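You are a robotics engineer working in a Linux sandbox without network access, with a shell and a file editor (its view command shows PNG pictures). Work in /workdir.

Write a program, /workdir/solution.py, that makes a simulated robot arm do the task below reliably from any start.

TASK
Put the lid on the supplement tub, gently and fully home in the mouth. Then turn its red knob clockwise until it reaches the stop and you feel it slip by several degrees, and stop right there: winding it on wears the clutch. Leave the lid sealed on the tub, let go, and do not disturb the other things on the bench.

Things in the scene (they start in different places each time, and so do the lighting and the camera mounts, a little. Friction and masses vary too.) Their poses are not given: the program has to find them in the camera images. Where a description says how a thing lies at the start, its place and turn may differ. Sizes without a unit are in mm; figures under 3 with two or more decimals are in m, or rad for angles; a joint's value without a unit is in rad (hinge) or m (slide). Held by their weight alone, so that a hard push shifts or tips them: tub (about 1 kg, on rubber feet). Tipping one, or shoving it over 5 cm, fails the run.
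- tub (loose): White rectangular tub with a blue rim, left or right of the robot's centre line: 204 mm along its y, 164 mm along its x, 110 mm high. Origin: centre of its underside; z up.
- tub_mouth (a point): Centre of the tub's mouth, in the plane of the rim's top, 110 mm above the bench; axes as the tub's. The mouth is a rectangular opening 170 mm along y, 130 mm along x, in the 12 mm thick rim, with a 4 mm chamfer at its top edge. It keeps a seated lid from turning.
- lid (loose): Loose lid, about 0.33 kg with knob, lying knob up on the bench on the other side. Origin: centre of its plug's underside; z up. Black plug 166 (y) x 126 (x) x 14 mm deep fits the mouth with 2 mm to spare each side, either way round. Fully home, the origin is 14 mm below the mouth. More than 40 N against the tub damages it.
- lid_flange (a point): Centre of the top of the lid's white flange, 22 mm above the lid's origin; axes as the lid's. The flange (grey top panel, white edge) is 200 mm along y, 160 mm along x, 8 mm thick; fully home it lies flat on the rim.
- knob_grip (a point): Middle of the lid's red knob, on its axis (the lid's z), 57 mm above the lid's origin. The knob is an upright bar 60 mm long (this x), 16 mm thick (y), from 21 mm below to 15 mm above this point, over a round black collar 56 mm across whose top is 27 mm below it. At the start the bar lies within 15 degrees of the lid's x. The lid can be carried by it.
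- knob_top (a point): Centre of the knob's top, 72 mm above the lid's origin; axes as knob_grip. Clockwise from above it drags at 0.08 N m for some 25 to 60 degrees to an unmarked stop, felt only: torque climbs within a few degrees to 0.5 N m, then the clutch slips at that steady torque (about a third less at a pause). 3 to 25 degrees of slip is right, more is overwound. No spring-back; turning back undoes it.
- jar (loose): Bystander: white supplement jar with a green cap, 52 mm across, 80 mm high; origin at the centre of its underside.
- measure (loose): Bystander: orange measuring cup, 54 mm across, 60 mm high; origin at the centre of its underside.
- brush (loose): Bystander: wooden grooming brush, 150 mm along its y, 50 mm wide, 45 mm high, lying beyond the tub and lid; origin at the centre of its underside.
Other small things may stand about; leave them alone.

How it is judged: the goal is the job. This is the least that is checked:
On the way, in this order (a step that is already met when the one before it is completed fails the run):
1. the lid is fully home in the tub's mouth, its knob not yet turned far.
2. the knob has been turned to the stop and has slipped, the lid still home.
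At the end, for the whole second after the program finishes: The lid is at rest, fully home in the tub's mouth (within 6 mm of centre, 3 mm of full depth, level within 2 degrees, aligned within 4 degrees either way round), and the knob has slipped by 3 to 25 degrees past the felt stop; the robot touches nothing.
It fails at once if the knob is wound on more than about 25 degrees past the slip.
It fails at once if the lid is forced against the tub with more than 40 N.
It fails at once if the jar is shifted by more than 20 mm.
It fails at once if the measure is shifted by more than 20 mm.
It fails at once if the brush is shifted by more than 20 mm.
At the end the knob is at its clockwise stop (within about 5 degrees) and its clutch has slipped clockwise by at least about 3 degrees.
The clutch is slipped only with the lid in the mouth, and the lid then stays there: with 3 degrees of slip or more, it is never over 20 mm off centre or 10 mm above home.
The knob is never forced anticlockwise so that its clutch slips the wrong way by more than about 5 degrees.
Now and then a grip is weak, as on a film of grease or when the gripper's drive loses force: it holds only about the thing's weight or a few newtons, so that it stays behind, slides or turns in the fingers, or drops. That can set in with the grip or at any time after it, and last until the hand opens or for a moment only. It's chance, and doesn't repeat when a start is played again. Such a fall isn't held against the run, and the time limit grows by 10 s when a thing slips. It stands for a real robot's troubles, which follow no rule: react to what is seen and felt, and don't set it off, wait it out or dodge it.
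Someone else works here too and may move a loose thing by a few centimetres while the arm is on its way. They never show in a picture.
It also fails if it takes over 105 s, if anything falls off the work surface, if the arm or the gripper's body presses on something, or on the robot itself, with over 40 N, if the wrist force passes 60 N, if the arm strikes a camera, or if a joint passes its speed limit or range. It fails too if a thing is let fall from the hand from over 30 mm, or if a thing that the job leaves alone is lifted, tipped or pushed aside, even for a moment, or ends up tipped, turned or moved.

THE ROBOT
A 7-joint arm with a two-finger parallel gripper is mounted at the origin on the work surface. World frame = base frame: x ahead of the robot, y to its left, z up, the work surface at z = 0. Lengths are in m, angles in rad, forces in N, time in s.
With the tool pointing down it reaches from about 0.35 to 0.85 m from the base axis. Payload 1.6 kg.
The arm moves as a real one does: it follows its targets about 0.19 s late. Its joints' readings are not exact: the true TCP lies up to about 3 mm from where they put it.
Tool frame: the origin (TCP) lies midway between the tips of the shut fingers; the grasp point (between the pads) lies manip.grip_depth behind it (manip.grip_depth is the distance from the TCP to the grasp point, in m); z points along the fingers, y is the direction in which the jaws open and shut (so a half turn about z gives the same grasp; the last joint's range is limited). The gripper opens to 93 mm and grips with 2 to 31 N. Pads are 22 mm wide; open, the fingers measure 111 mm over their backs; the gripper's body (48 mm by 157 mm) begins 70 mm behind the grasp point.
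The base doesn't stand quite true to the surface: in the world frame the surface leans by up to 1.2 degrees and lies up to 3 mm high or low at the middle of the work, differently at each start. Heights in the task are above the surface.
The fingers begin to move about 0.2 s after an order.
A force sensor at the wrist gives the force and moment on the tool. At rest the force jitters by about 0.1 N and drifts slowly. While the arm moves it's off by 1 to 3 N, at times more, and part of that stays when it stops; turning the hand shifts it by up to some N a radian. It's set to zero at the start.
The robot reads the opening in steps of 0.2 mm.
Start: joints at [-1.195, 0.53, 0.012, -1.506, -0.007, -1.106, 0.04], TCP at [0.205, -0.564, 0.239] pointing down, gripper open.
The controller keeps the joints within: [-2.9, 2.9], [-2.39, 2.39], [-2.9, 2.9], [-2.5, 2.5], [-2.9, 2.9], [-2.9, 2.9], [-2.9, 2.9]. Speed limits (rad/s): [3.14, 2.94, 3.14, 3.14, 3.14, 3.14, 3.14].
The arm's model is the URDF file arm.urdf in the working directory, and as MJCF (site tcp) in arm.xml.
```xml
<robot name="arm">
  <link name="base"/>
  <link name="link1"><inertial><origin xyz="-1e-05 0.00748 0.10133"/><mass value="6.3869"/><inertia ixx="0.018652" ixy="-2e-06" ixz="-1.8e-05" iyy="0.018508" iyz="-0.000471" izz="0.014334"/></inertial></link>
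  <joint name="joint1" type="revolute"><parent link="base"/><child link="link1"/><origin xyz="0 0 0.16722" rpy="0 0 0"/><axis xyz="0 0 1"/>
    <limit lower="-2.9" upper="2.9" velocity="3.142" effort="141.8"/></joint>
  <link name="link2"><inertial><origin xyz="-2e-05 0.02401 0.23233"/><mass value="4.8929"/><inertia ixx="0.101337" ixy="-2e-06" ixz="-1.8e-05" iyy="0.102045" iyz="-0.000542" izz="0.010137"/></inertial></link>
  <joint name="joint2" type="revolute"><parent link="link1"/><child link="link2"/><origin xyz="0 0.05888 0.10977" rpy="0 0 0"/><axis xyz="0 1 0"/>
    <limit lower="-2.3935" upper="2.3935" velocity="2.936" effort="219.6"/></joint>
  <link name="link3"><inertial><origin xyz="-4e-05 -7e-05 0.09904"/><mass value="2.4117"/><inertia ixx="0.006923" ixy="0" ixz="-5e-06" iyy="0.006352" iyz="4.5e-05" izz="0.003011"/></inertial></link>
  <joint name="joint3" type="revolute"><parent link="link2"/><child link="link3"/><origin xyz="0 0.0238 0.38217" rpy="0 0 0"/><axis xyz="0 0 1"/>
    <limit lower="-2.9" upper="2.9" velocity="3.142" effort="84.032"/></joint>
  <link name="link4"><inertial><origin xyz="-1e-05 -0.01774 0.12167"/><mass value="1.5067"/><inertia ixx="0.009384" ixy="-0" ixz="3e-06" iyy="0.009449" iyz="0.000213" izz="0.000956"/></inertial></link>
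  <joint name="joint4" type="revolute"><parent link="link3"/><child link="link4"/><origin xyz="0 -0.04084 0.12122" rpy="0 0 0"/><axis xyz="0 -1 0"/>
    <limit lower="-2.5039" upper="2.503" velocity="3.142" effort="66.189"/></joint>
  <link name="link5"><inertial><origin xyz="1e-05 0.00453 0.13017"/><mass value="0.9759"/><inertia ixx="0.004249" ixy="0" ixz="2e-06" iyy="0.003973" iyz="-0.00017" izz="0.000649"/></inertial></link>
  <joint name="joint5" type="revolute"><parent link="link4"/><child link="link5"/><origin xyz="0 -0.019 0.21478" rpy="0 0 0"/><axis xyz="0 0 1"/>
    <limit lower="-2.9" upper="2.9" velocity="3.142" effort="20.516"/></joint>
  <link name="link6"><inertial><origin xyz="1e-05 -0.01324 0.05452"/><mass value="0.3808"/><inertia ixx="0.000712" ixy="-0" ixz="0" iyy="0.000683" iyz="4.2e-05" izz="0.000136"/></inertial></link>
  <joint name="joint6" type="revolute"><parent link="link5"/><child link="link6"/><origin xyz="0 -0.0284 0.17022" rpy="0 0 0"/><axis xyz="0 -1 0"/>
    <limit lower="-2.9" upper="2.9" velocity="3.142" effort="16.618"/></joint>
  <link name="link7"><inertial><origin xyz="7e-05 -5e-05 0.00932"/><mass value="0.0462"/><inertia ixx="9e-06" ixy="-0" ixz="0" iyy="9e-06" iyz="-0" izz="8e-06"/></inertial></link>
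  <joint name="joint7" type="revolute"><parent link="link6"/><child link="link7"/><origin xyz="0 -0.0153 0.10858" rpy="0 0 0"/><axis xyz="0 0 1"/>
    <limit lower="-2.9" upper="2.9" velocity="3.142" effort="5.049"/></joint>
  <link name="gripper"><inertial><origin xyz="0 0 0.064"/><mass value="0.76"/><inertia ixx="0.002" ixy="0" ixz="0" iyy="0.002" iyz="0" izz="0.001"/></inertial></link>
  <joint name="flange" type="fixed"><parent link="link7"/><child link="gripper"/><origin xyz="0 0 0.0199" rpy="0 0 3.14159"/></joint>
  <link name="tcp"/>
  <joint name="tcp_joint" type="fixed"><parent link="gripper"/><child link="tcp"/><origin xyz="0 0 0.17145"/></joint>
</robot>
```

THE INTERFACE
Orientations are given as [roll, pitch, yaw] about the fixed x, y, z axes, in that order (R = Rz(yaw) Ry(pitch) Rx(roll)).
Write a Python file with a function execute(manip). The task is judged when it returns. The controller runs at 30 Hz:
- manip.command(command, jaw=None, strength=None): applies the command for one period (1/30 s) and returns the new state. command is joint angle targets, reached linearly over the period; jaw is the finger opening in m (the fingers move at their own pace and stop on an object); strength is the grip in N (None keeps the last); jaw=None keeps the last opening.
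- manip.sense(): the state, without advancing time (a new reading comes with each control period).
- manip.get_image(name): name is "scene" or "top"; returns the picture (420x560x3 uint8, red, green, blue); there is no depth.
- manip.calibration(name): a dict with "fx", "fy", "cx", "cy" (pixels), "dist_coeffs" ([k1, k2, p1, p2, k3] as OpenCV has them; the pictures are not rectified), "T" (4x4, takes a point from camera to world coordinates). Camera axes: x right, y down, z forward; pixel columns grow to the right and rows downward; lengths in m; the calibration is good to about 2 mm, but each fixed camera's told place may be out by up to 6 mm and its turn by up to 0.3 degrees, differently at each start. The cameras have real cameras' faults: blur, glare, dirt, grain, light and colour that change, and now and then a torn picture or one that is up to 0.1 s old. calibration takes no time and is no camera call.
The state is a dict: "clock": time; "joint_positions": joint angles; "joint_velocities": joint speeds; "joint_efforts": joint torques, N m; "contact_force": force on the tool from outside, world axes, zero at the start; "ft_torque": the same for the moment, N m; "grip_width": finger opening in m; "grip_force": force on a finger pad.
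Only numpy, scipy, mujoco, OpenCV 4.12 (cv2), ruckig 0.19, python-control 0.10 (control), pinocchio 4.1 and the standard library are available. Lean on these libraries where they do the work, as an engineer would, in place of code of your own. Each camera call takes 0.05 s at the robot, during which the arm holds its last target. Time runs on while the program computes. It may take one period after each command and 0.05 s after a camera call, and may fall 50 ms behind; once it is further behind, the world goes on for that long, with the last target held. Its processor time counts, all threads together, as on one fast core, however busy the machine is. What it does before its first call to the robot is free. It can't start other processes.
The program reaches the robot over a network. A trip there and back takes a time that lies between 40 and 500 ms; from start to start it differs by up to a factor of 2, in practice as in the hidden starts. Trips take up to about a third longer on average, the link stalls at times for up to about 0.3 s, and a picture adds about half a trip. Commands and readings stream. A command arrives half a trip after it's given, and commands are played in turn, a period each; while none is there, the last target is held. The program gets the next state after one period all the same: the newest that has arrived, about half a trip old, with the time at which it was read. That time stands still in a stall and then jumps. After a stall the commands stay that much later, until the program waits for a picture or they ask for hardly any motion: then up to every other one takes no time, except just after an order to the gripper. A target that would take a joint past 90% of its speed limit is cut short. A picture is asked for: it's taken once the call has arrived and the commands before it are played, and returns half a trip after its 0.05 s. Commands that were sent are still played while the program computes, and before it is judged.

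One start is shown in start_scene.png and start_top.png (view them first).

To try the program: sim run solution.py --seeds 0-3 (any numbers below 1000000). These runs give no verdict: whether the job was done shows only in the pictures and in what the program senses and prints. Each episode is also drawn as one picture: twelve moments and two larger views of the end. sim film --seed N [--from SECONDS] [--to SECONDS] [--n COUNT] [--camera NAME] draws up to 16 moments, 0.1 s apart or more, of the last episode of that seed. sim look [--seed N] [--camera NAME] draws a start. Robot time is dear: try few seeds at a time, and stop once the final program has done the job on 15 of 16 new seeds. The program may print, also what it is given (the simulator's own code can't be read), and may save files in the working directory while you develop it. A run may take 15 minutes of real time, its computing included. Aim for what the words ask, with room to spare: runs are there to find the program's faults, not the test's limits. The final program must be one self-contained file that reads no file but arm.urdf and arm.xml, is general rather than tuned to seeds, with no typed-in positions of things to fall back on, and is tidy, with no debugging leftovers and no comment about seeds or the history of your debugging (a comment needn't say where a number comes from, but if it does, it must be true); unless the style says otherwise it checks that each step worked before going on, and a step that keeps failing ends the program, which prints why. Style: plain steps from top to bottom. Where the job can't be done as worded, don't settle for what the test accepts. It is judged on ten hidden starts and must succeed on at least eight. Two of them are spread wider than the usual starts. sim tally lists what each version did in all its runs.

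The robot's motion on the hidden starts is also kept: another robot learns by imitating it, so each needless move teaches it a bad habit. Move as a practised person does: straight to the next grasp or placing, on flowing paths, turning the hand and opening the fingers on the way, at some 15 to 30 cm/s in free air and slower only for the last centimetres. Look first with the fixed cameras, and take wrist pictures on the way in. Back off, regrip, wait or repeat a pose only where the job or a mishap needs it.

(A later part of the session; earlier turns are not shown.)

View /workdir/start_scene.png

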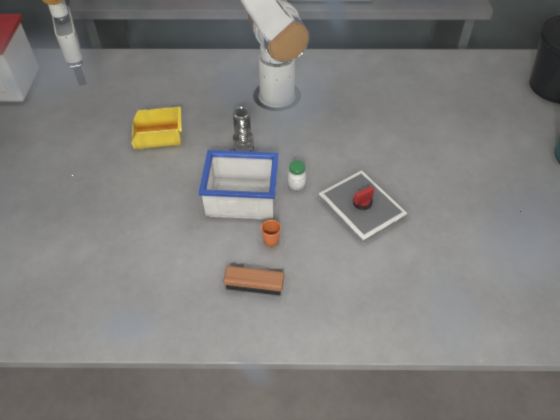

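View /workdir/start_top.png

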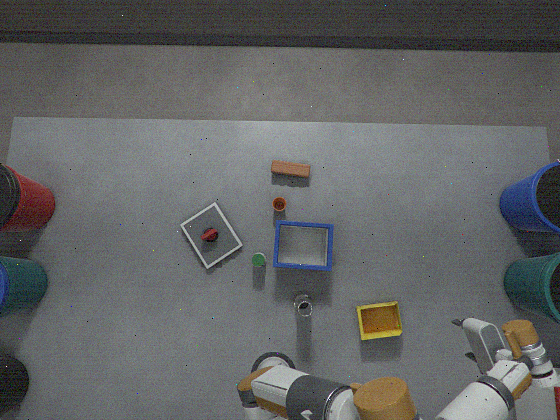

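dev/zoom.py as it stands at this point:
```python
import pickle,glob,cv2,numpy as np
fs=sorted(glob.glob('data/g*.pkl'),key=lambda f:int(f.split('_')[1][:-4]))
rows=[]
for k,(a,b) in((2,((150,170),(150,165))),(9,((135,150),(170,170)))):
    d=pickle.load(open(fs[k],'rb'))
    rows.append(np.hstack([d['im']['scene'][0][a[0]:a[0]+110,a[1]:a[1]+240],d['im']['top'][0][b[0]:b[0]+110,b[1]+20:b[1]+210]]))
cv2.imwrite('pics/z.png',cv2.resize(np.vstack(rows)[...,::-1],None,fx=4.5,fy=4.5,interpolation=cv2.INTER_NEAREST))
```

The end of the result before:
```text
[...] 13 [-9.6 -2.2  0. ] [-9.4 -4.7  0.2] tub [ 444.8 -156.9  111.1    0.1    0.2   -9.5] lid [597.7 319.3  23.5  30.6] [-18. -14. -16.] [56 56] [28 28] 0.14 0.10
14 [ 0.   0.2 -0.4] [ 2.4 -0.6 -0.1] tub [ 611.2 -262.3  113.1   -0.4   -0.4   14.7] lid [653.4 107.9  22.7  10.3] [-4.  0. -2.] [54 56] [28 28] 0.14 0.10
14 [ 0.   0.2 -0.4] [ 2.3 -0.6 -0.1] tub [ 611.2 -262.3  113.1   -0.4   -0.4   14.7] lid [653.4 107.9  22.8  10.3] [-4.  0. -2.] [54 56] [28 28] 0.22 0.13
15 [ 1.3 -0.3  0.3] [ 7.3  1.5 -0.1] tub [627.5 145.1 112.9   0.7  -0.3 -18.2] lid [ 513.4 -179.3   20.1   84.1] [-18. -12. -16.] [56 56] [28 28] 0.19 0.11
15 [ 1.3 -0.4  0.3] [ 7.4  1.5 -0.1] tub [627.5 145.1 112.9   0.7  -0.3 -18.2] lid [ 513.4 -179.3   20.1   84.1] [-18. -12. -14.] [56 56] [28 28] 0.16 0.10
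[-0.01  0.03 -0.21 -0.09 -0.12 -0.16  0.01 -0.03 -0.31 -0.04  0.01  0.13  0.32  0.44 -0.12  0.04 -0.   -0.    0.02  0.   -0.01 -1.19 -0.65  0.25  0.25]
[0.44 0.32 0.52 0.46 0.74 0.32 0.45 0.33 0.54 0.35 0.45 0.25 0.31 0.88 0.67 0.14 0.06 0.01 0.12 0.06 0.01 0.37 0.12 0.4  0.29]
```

```bash
cd /workdir; mkdir -p logs; cat > dev/arm.py <<'E'


# ---------------------------------------------------------------- motion

PERIOD = 1 / 30
POINTING_DOWN = np.diag([1.0, -1.0, -1.0])
FINGERS_HULL = box(13 * MM, 42 * MM, -14 * MM, 70 * MM)
PALM_HULL = box(28 * MM, 80 * MM, 66 * MM, 150 * MM)


def stroke(change, speed=0.28, turn_rate=1.3):
    """Steps, one per period, of a straight jerk-limited move by this change of pose."""
    cruise_time = max(np.linalg.norm(change[XYZ]) / speed, np.linalg.norm(change[3:]) / turn_rate, 1e-3)
    limits, profile = ruckig.InputParameter(1), ruckig.Trajectory(1)
    limits.target_position = [cruise_time]
    limits.max_velocity, limits.max_acceleration, limits.max_jerk = [1.0], [3.0], [15.0]
    ruckig.Ruckig(1).calculate(limits, profile)
    times = np.linspace(0, profile.duration, int(np.ceil(profile.duration / PERIOD)) + 1)
    return np.outer(np.diff([profile.at_time(t)[0][0] for t in times]) / cruise_time, change)


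def blend(first, second, distance):
    """Joins two moves: the second sets in when the first has this distance left to go."""
    left = np.cumsum(np.linalg.norm(first[::-1, XYZ], axis=1))
    start = len(first) - min(np.searchsorted(left, distance), len(second))
    steps = np.zeros((start + len(second), 6))
    steps[:len(first)] = first
    steps[start:] += second
    return steps


def upward(height):
    return np.array([0, 0, height, 0, 0, 0])


class Robot:
    """The arm, commanded by the pose of its grasp point, with its senses and the cameras."""

    def __init__(self, manip):
        self.manip = manip
        self.model = mujoco.MjModel.from_xml_path("arm.xml")
        self.data = mujoco.MjData(self.model)
        self.cameras = {name: Camera(manip.calibration(name)) for name in CAMERAS}
        self.state = manip.sense()
        self.joints = np.array(self.state["joint_positions"], float)
        self.target = self.pose_at(self.joints, 0.0)
        self.pose = self.target.copy()

    def kinematics(self, joints):
        self.data.qpos[:] = joints
        mujoco.mj_kinematics(self.model, self.data)
        R = self.data.site("tcp").xmat.reshape(3, 3) @ POINTING_DOWN
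        return self.data.site("tcp").xpos + R[:, Z] * self.manip.grip_depth, R

    def pose_at(self, joints, near_yaw):
        position, R = self.kinematics(joints)
        yaw = np.arctan2(R[1, 0] - R[0, 1], R[0, 0] + R[1, 1])
        tilt = cv2.Rodrigues(R @ cv2.Rodrigues(np.array([0, 0, -yaw]))[0])[0].ravel()
        return np.r_[position, tilt[:2], yaw + 2 * np.pi * round((near_yaw - yaw) / (2 * np.pi))]

    def solve(self, pose, joints):
        """Joint angles for a pose, from nearby ones. The third joint stays as it is."""
        joints, goal, jacobian = joints.copy(), rotation(pose), np.zeros((6, 7))
        for _ in range(30):
            position, R = self.kinematics(joints)
            error = np.r_[pose[XYZ] - position, cv2.Rodrigues(goal @ R.T)[0].ravel()]
            if np.abs(error).max() < 1e-5:
                return joints
            mujoco.mj_comPos(self.model, self.data)
            mujoco.mj_jac(self.model, self.data, jacobian[:3], jacobian[3:], position,
                          self.model.body("gripper").id)
            jacobian[:, 2] = 0
            change = np.linalg.lstsq(jacobian, error, rcond=1e-4)[0]
            joints += change / max(1, np.abs(change).max() / 0.4)
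        raise Failure("a pose is out of the arm's reach")

    def step(self, change=0.0, jaw=None, strength=None):
        self.target = self.target + change
        self.joints = self.solve(self.target, self.joints)
        self.state = self.manip.command(self.joints, jaw=jaw, strength=strength)
        self.pose = self.pose_at(self.state["joint_positions"], self.target[YAW])

    def follow(self, steps, jaw=None):
        for change in steps:
            self.step(change, jaw)

    def look(self, *names):
        views = [View(self.cameras[name], self.manip.get_image(name)) for name in names]
        self.kinematics(self.joints)
        links = self.data.xpos[2:9]
        for view in views:
            for hull in (FINGERS_HULL, PALM_HULL):
                view.hide(to_world(self.target, hull))
            for a, b, r in zip(links, links[1:], (0.08, 0.07, 0.055, 0.05, 0.045, 0.04)):
                view.hide(np.vstack([a + box(r, r, -r, r), b + box(r, r, -r, r)]))
        return views
E
cat > dev/log.py <<'E'


_execute = execute
def execute(manip):
    import pickle, os, time, traceback
    L = {'rows': [], 'ims': [], 'marks': [], 'cal': {n: manip.calibration(n) for n in ('scene', 'top')}}
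    class P:
        grip_depth = manip.grip_depth
        def sense(s): return manip.sense()
        def calibration(s, n): return manip.calibration(n)
        def get_image(s, n):
            im = manip.get_image(n); L['ims'].append((n, len(L['rows']), im)); return im
        def command(s, q, jaw=None, strength=None):
            import sys
            st = manip.command(q, jaw=jaw, strength=strength)
            f = sys._getframe(1); names = []
            while f and f.f_code.co_name != 'execute': names.append(f.f_code.co_name); f = f.f_back
            L['rows'].append((np.array(q), jaw, st, '/'.join(n for n in names[::-1] if n != 'step'))); return st
    try:
        _execute(P())
    except Exception:
        print(traceback.format_exc())
    n = '/workdir/logs/%d_%d.pkl' % (len(os.listdir('/workdir/logs')), os.getpid()); print('LOG', n)
    pickle.dump(L, open(n, 'wb'))
E
cat > dev/exp1.py <<'E'

def execute(manip):
    np.set_printoptions(precision=1,suppress=True,linewidth=200); U=np.array([1e3]*3+[1/DEG]*3)
    r=Robot(manip)
    views=r.look(*CAMERAS)
    tubs=[find_lying(v,TUB,'blue',RIM_HEIGHT-.005,RIM_HEIGHT) for v in views]
    lids=[find_lying(v,LID,'red',.05,FLANGE_HEIGHT) for v in views]
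    tub,lid=adjust_cameras(views,tubs,lids)
    ka=knob_angle(views,lid,span(16*DEG,2*DEG))
    print('start',r.target*U,'tub',tub*U,'lid',lid*U,ka/DEG)
    g=raised(lid,GRIP_HEIGHT); g[YAW]=r.target[YAW]+half_turn_wrap(lid[YAW]+ka-r.target[YAW]+0.7)-0.7
    d=g+upward(.06)-r.target
    r.follow(blend(stroke(d*[1,1,0,1,1,1]),stroke(upward(d[Z])),0.15),jaw=.06)
    v=r.look('scene'); p,n=fit(v,LID,lid,LYING); print('pre',(p-lid)*U,n)
    r.follow(stroke(g-r.target,.15))
    for i in range(45): r.step(jaw=0,strength=31)
    d=tub-lid+upward(FLANGE_THICKNESS); d[YAW]=half_turn_wrap(d[YAW])
    r.follow(blend(blend(stroke(upward(.16)),stroke(d*[1,1,0,1,1,1]),.04),stroke(upward(d[Z]+.045-.16)),.05))
    v=r.look(*CAMERAS); exp=lid+r.target-g
    sp=np.array([.01,.01,.002,.02,.02,.2])
    for vv in (v[:1],v[1:],v):
        p,n=fit(vv,LID,exp,sp); print('held',(p-exp)*U,n)
    for w in v: w.hide(to_world(p,LID_HULL)); w.hide(to_world(p,PLUG_HULL))
    t2,n=fit(v,TUB,tub,LYING); print('tub',(t2-tub)*U,n)
    c=tub+upward(FLANGE_THICKNESS)-p; c[YAW]=half_turn_wrap(c[YAW]); c[TILT]=0
    home=r.target+c
    for i in range(15): r.step()
    r.follow(stroke(c+upward(.02),.1))
    for i in range(15): r.step()
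    f0=r.state['contact_force']
    while r.state['contact_force'][2]-f0[2]<8 and r.target[Z]>home[Z]-.008: r.step(upward(-.004/30))
    for i in range(30): r.step()
    print('home',(r.pose-home)*U)
    r.follow(stroke(upward(.0005)))
    for i in range(30): r.step()
    t0=r.state['ft_torque'][2]; y0=r.target[YAW]
    while abs(r.state['ft_torque'][2]-t0)<.35 and y0-r.target[YAW]<80*DEG: r.step(np.r_[0,0,0,0,0,-12*DEG/30])
    for i in range(15): r.step(np.r_[0,0,0,0,0,-12*DEG/30])
    for i in range(30): r.step()
    for i in range(30): r.step(jaw=.05)
    r.follow(stroke(upward(.08)))
    v=r.look(*CAMERAS);p,n=fit(v,LID,np.r_[tub[:5]+upward(.008)[:5],p[5]],sp); print('end',(p-tub)*U,n)
E
(echo "import ruckig"; cat dev/vis.py dev/arm.py dev/exp1.py dev/log.py) > dev/run_exp.py; sim run dev/run_exp.py --seeds 0-2; python -c "import matplotlib"
```

```text
seed 0: ran (24.87 s)
  peaks (forces smoothed over 0.04 s; joint_speed as a share of its limit): {'wrist_N': 11.07, 'joint_speed': 0.24}
  printed:
    start [ 205.  -563.6  249.4    0.1    0.   -70. ] tub [587.7 226.7 115.2   0.9  -0.  -19.5] lid [684.6 -57.3  22.8   0.9  -0.  -92.1] -12.0
    pre [ 0.2  0.  -0.  -0.   0.   0.1] [21]
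    held [-1.3 -1.3  0.1 -0.1  0.1 -0.8] [21]
    held [ 2.6 -0.5 -0.   0.  -0.   0.2] [12]
    held [ 2.3 -2.2  3.  -0.8 -0.6 -0.5] [21 12]
    tub [ 0.7  0.   0.   0.  -0.  -0.3] [18  7]
    home [ 0.3 -0.7 12.8 -0.1 -0.  -0. ]
    end [ 0.5  4.6 13.8  2.6 -1.2 -0.3] [24 14]
    LOG /workdir/logs/1_4681.pkl
seed 1: ran (29.06 s)
  peaks (forces smoothed over 0.04 s; joint_speed as a share of its limit): {'wrist_N': 10.99, 'joint_speed': 0.3}
  printed:
    start [ 205.1 -563.8  249.5    0.     0.   -70. ] tub [ 638.1 -186.1  109.4   -0.     0.4   18.1] lid [550.  157.4  21.9  -0.    0.4  48.9] 12.0
    pre [0.1 0.  0.  0.  0.  0. ] [23]
    held [-5.1  1.5  0.   0.2  0.1  0. ] [21]
    held [-0.7 -0.2 -0.  -0.   0.   1.1] [1]
    held [-3.5  1.8  1.2  0.5 -0.3 -0.1] [21  2]
    tub [ 1.3 -0.7  0.   0.  -0.   0.3] [18  0]
    home [ 0.2  0.4 12.2  0.  -0.   0. ]
    end [-3.6 -4.7  8.1 -3.1 -0.5 -0.7] [25  0]
    LOG /workdir/logs/2_4682.pkl
seed 2: ran (24.62 s, 0.06 s of it while the program computed)
  peaks (forces smoothed over 0.04 s; joint_speed as a share of its limit): {'wrist_N': 17.17, 'joint_speed': 0.17}; upsets: ['lid was moved 19 mm at 3.1 s']
  printed:
    start [ 205.1 -563.8  250.     0.    -0.   -70. ] tub [522.  182.7 114.1   1.   -0.2 -16.4] lid [ 549.  -178.    20.2    1.    -0.2  -17.9] -4.0
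    pre [ 7.2 -5.5 -0.   0.  -0.  -0.1] [14]
    held [-1.2 -4.7 -0.2  0.1  0.  -0. ] [13]
    held [ 1.8 -0.5 -0.   0.   0.  -0.4] [9]
    held [-1.8 -3.8  2.4 -1.   0.2 -0.1] [12  8]
    tub [ 0.4 -0.   0.  -0.  -0.   0.3] [19  0]
    home [ 0.1  0.  15.6 -0.  -0.  -0. ]
    end [-0.6 -6.5  9.7 -0.3 -0.6 -5.6] [20  7]
    LOG /workdir/logs/0_4684.pkl
seed 0 drawn, picture: /workdir/pics/film_19_0.png
seed 1 drawn, picture: /workdir/pics/film_19_1.png
seed 2 drawn, picture: /workdir/pics/film_19_2.png
3 run
```

```bash
cd /workdir; cat > dev/plot.py <<'E'
import sys,pickle,numpy as np,mujoco,matplotlib; matplotlib.use('Agg'); import matplotlib.pyplot as plt
m=mujoco.MjModel.from_xml_path('arm.xml'); D=mujoco.MjData(m)
def fk(q):
    D.qpos[:]=q; mujoco.mj_kinematics(m,D); R=D.site('tcp').xmat.reshape(3,3)
    return np.r_[(D.site('tcp').xpos-R[:,2]*.0115)*1e3,np.arctan2(R[1,0],R[0,0]),np.degrees(R[1,2]),-np.degrees(R[0,2])]
def load(f):
    L=pickle.load(open(f,'rb')); R=L['rows']
    c=np.array([fk(r[0]) for r in R]); p=np.array([fk(r[2]['joint_positions']) for r in R])
    for a in(c,p): a[:,3]=np.degrees(np.unwrap(a[:,3]))
    g=lambda k:np.array([r[2][k] for r in R])
    return L,c,p,g
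if __name__=='__main__':
  fs=sys.argv[3:]; fig,ax=plt.subplots(7,len(fs),figsize=(6.5*len(fs),15),sharex='col',squeeze=False)
  for j,f in enumerate(fs):
    L,c,p,g=load(f); t=g('clock'); s=(t>=float(sys.argv[1]))&(t<=float(sys.argv[2])); n=np.arange(len(t))[s]/30;a=ax[:,j]
    a[0].set_title(f); a[0].plot(n,c[s,2],n,p[s,2]); a[0].set_ylabel('z')
    if np.ptp(c[s,2])>45 and float(sys.argv[1])>0: z=np.percentile(c[s,2],10); a[0].set_ylim(z-5,z+35)
    a[1].plot(n,(p-c)[s,:3]); a[1].set_ylabel('err'); a[1].set_ylim(-5,5)
    ref=np.median(c[s,:2],0); a[2].plot(n,c[s,:2]-ref,n,c[s,4:]); a[2].set_ylim(-10,10); a[2].set_ylabel('xy, tilt')
    a[3].plot(n,g('contact_force')[s]); a[3].set_ylabel('F'); a[4].plot(n,g('ft_torque')[s]); a[4].set_ylabel('M')
    a[5].plot(n,c[s,3],n,p[s,3]); a[5].set_ylabel('yaw'); a[6].plot(n,g('grip_width')[s]*1e3,n,g('grip_force')[s]); a[6].set_ylim(0,35)
    nm=[r[3] for r in L['rows']]
    for i in range(1,len(nm)):
        if nm[i]!=nm[i-1] and s[i]:
            for x in a: x.axvline(i/30,c='k',lw=.4)
    for x in a: x.grid()
  plt.tight_layout(); plt.savefig('pics/plot.png',dpi=90)
E
python dev/plot.py 4 99 logs/1_4681.pkl logs/2_4682.pkl logs/0_4684.pkl
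```

View /workdir/pics/plot.png

View /workdir/pics/film_19_0.png

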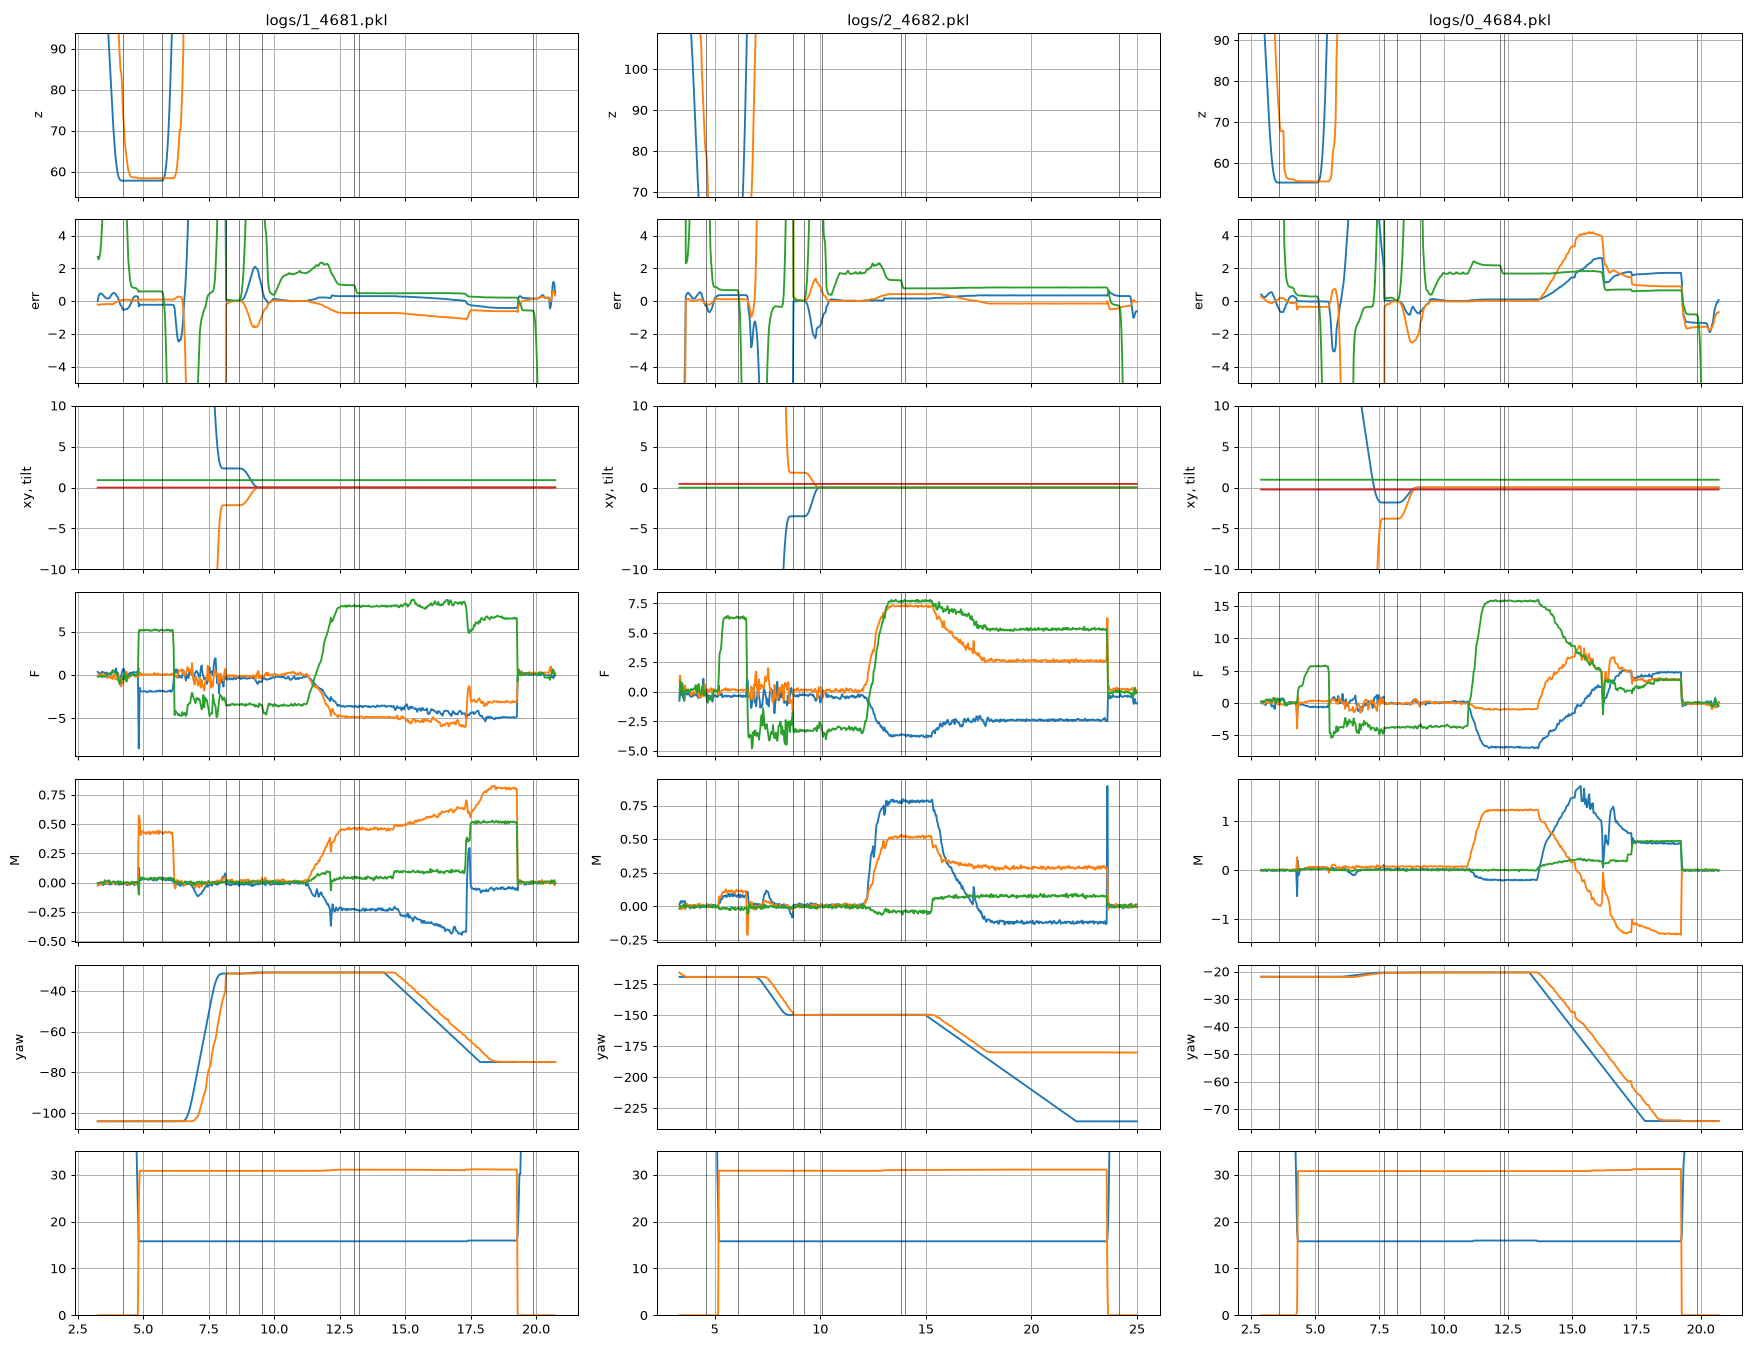

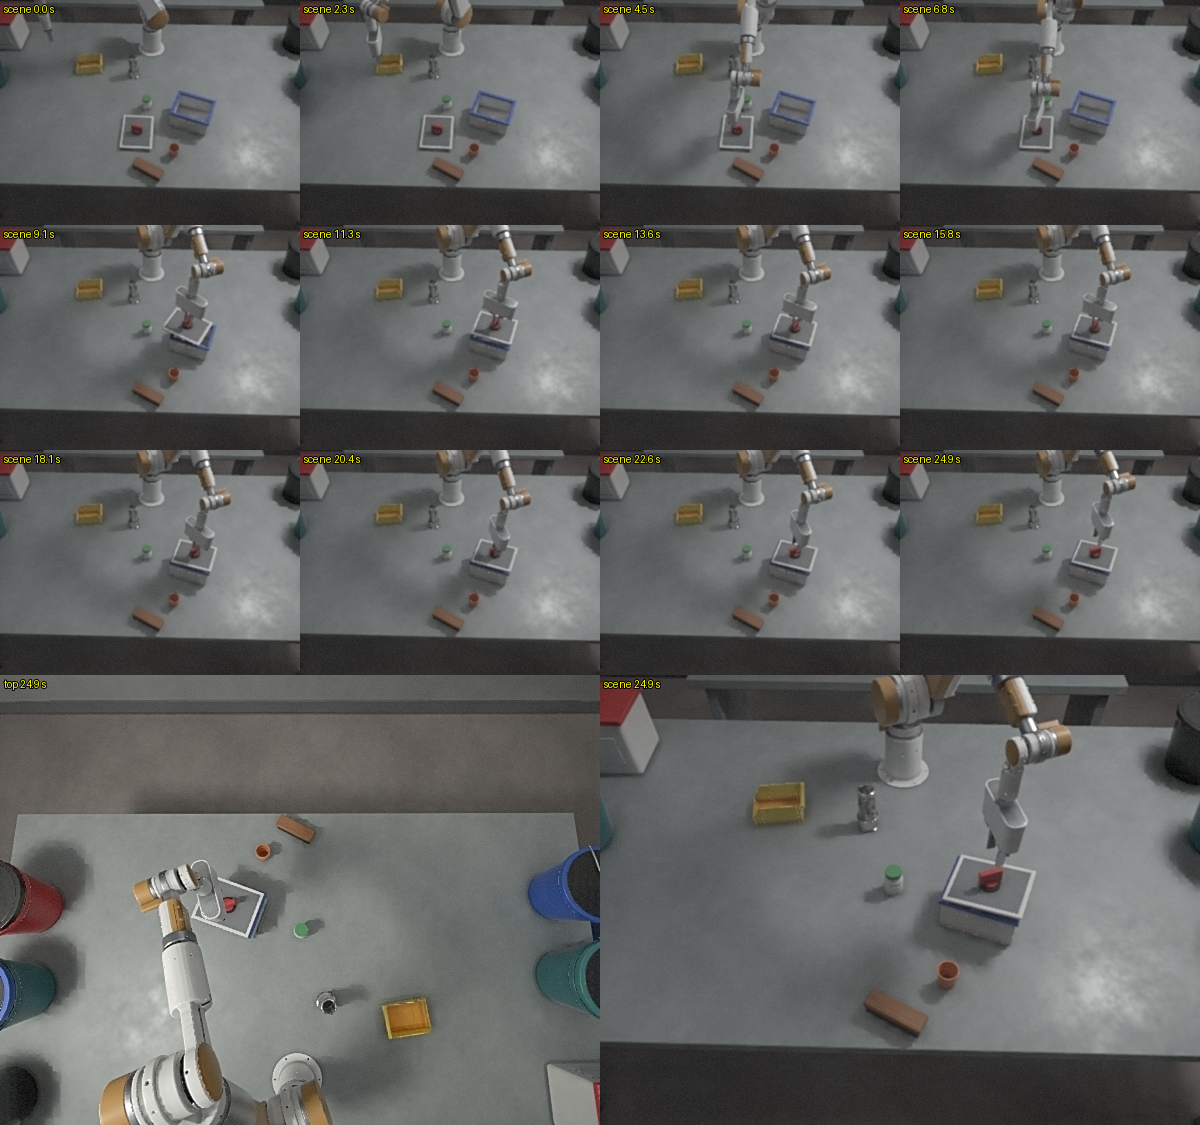

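```bash
cd /workdir; cat > dev/mask.py <<'E'
import sys; sys.path.insert(0,'dev')
exec("import ruckig\n"+open('dev/vis.py').read()+open('dev/arm.py').read())
import pickle, plot
rows=[]
for f in ['logs/1_4681.pkl','logs/2_4682.pkl','logs/0_4684.pkl']:
    L=pickle.load(open(f,'rb')); row=[]
    for n,k,im in L['ims'][2:5]:
        class M:
            grip_depth=.0115
            calibration=lambda s,n:L['cal'][n]
            sense=lambda s:{'joint_positions':L['rows'][k-1][0]}
            get_image=lambda s,n:im
        r=Robot(M()); v=r.look(n)[0]
        c=v.camera.project(r.target[:3]).astype(int); sl=np.s_[max(c[1]-70,0):max(c[1]-70,0)+140,c[0]-80:c[0]+80]
        o=cv2.resize(im[sl],None,fx=3.5,fy=3.5,interpolation=cv2.INTER_CUBIC); m=cv2.resize(v.clear[sl],None,fx=3.5,fy=3.5)>.5
        cv2.drawContours(o,cv2.findContours(m.astype(np.uint8),cv2.RETR_LIST,cv2.CHAIN_APPROX_NONE)[0],-1,(0,255,0),1); row.append(o)
    rows.append(np.hstack(row))
cv2.imwrite('pics/z.png',np.vstack(rows)[...,::-1])
np.set_printoptions(precision=2,suppress=True,linewidth=200)
L,c,p,g=plot.load('logs/1_4681.pkl'); print(np.c_[g('clock'),p[:,3],g('ft_torque')[:,2],g('grip_width')*1e3][512:535])
print(np.c_[g('clock'),c[:,2],p[:,2],g('grip_width')*1e3,g('grip_force')][112:150])
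E
python dev/mask.py
```

View /workdir/pics/z.png

```text
Traceback (most recent call last):
  File "/workdir/dev/mask.py", line 2, in <module>
    exec("import ruckig\n"+open('dev/vis.py').read()+open('dev/arm.py').read())
    ~~~~^^^^^^^^^^^^^^^^^^^^^^^^^^^^^^^^^^^^^^^^^^^^^^^^^^^^^^^^^^^^^^^^^^^^^^^
  File "<string>", line 1, in <module>
ImportError: libstdc++.so.6: cannot open shared object file: No such file or directory
```

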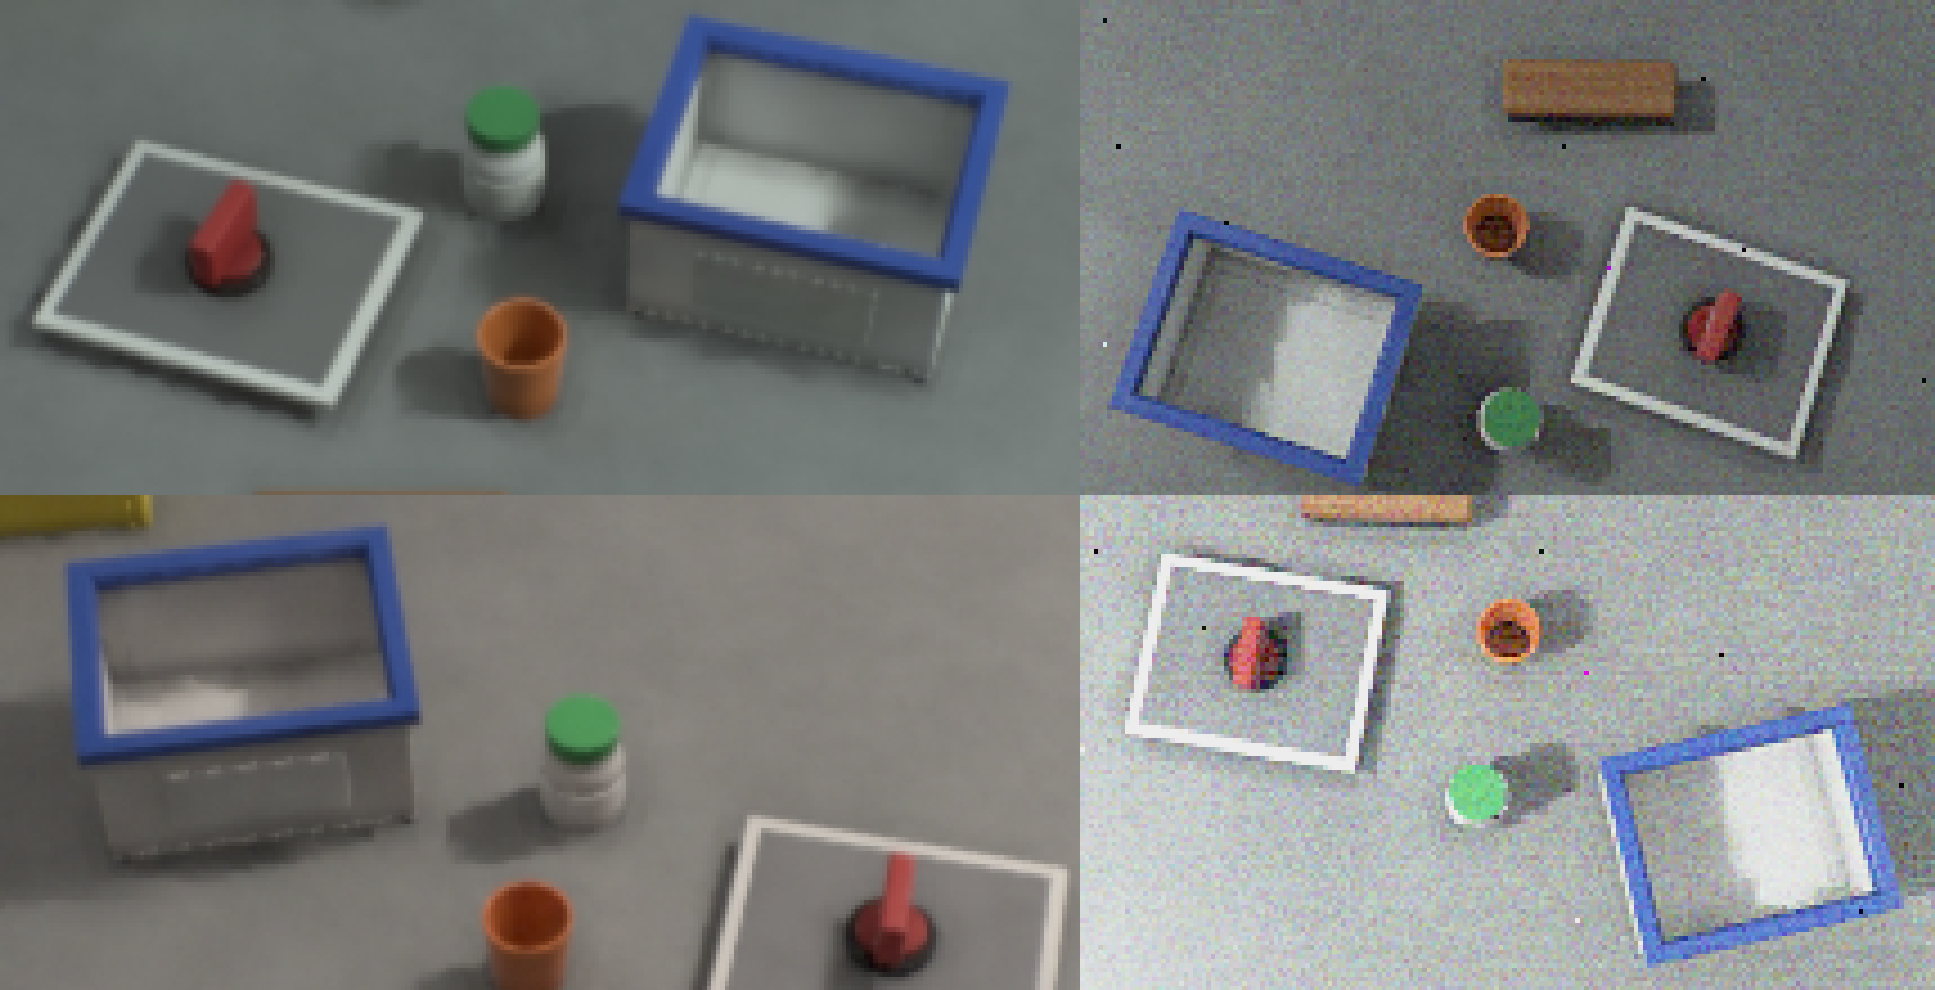

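```bash
cd /workdir; sed -i 's/exec("import ruckig/exec("import numpy,cv2,ruckig/' dev/mask.py; python dev/mask.py
```

View /workdir/pics/z.png

```text
[[ 18.89 -59.7    0.09  15.8 ]
 [ 18.93 -60.09   0.09  15.8 ]
 [ 18.94 -60.29   0.09  15.8 ]
 [ 18.98 -60.68   0.09  15.8 ]
 [ 19.03 -61.37   0.1   15.8 ]
 [ 19.06 -61.67   0.08  15.8 ]
 [ 19.06 -61.67   0.08  15.8 ]
 [ 19.09 -62.06   0.14  15.8 ]
 [ 19.16 -62.77   0.36  15.8 ]
 [ 19.2  -63.26   0.39  15.8 ]
 [ 19.23 -63.68   0.35  15.96]
 [ 19.26 -63.97   0.37  15.96]
 [ 19.27 -64.17   0.36  15.96]
 [ 19.31 -64.52   0.5   15.96]
 [ 19.37 -65.21   0.51  15.96]
 [ 19.39 -65.51   0.52  15.96]
 [ 19.43 -65.91   0.51  15.96]
 [ 19.45 -66.21   0.51  15.96]
 [ 19.48 -66.61   0.52  15.96]
 [ 19.52 -67.01   0.5   15.96]
 [ 19.57 -67.61   0.52  15.96]
 [ 19.58 -67.81   0.51  15.96]
 [ 19.6  -68.01   0.53  15.96]]
[[  4.74  85.7  117.6   60.04   0.  ]
 [  4.81  81.61 116.31  60.04   0.  ]
 [  4.84  77.64 115.22  60.04   0.  ]
 [  4.88  73.87 113.29  60.04   0.  ]
 [  4.92  70.38 111.25  60.04   0.  ]
 [  4.95  67.26 108.75  60.04   0.  ]
 [  4.97  64.58 106.6   60.04   0.  ]
 [  5.01  62.39 103.37  60.04   0.  ]
 [  5.04  60.68  99.82  60.04   0.  ]
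 [  5.06  59.46  97.93  60.04   0.  ]
 [  5.09  58.63  94.01  60.04   0.  ]
 [  5.13  58.14  88.99  60.04   0.  ]
 [  5.17  57.88  85.01  60.04   0.  ]
 [  5.17  57.78  84.04  60.04   0.  ]
 [  5.21  57.77  80.25  60.04   0.  ]
 [  5.27  57.77  74.22  60.04   0.  ]
 [  5.3   57.77  71.15  60.04   0.  ]
 [  5.35  57.77  67.12  60.04   0.  ]
 [  5.38  57.77  65.38  60.04   0.  ]
 [  5.41  57.77  63.39  60.04   0.  ]
 [  5.44  57.77  61.77  60.04   0.  ]
 [  5.48  57.77  60.28  60.04   0.  ]
 [  5.51  57.77  59.66  60.04   0.  ]
 [  5.54  57.77  59.09  60.04   0.  ]
 [  5.58  57.77  58.78  60.04   0.  ]
 [  5.61  57.77  58.64  60.04   0.  ]
 [  5.65  57.77  58.6   60.04   0.  ]
 [  5.68  57.77  58.59  59.57   0.  ]
 [  5.72  57.77  58.59  55.14   0.  ]
 [  5.75  57.77  58.57  47.87   0.  ]
 [  5.78  57.77  58.55  39.18   0.  ]
 [  5.82  57.77  58.51  29.86   0.  ]
 [  5.84  57.77  58.45  22.59   0.  ]
 [  5.87  57.77  58.33  15.8   23.27]
 [  5.9   57.77  58.37  15.8   30.85]
 [  5.93  57.77  58.35  15.8   30.85]
 [  5.97  57.77  58.36  15.8   30.85]
 [  6.01  57.77  58.36  15.8   30.85]]
```

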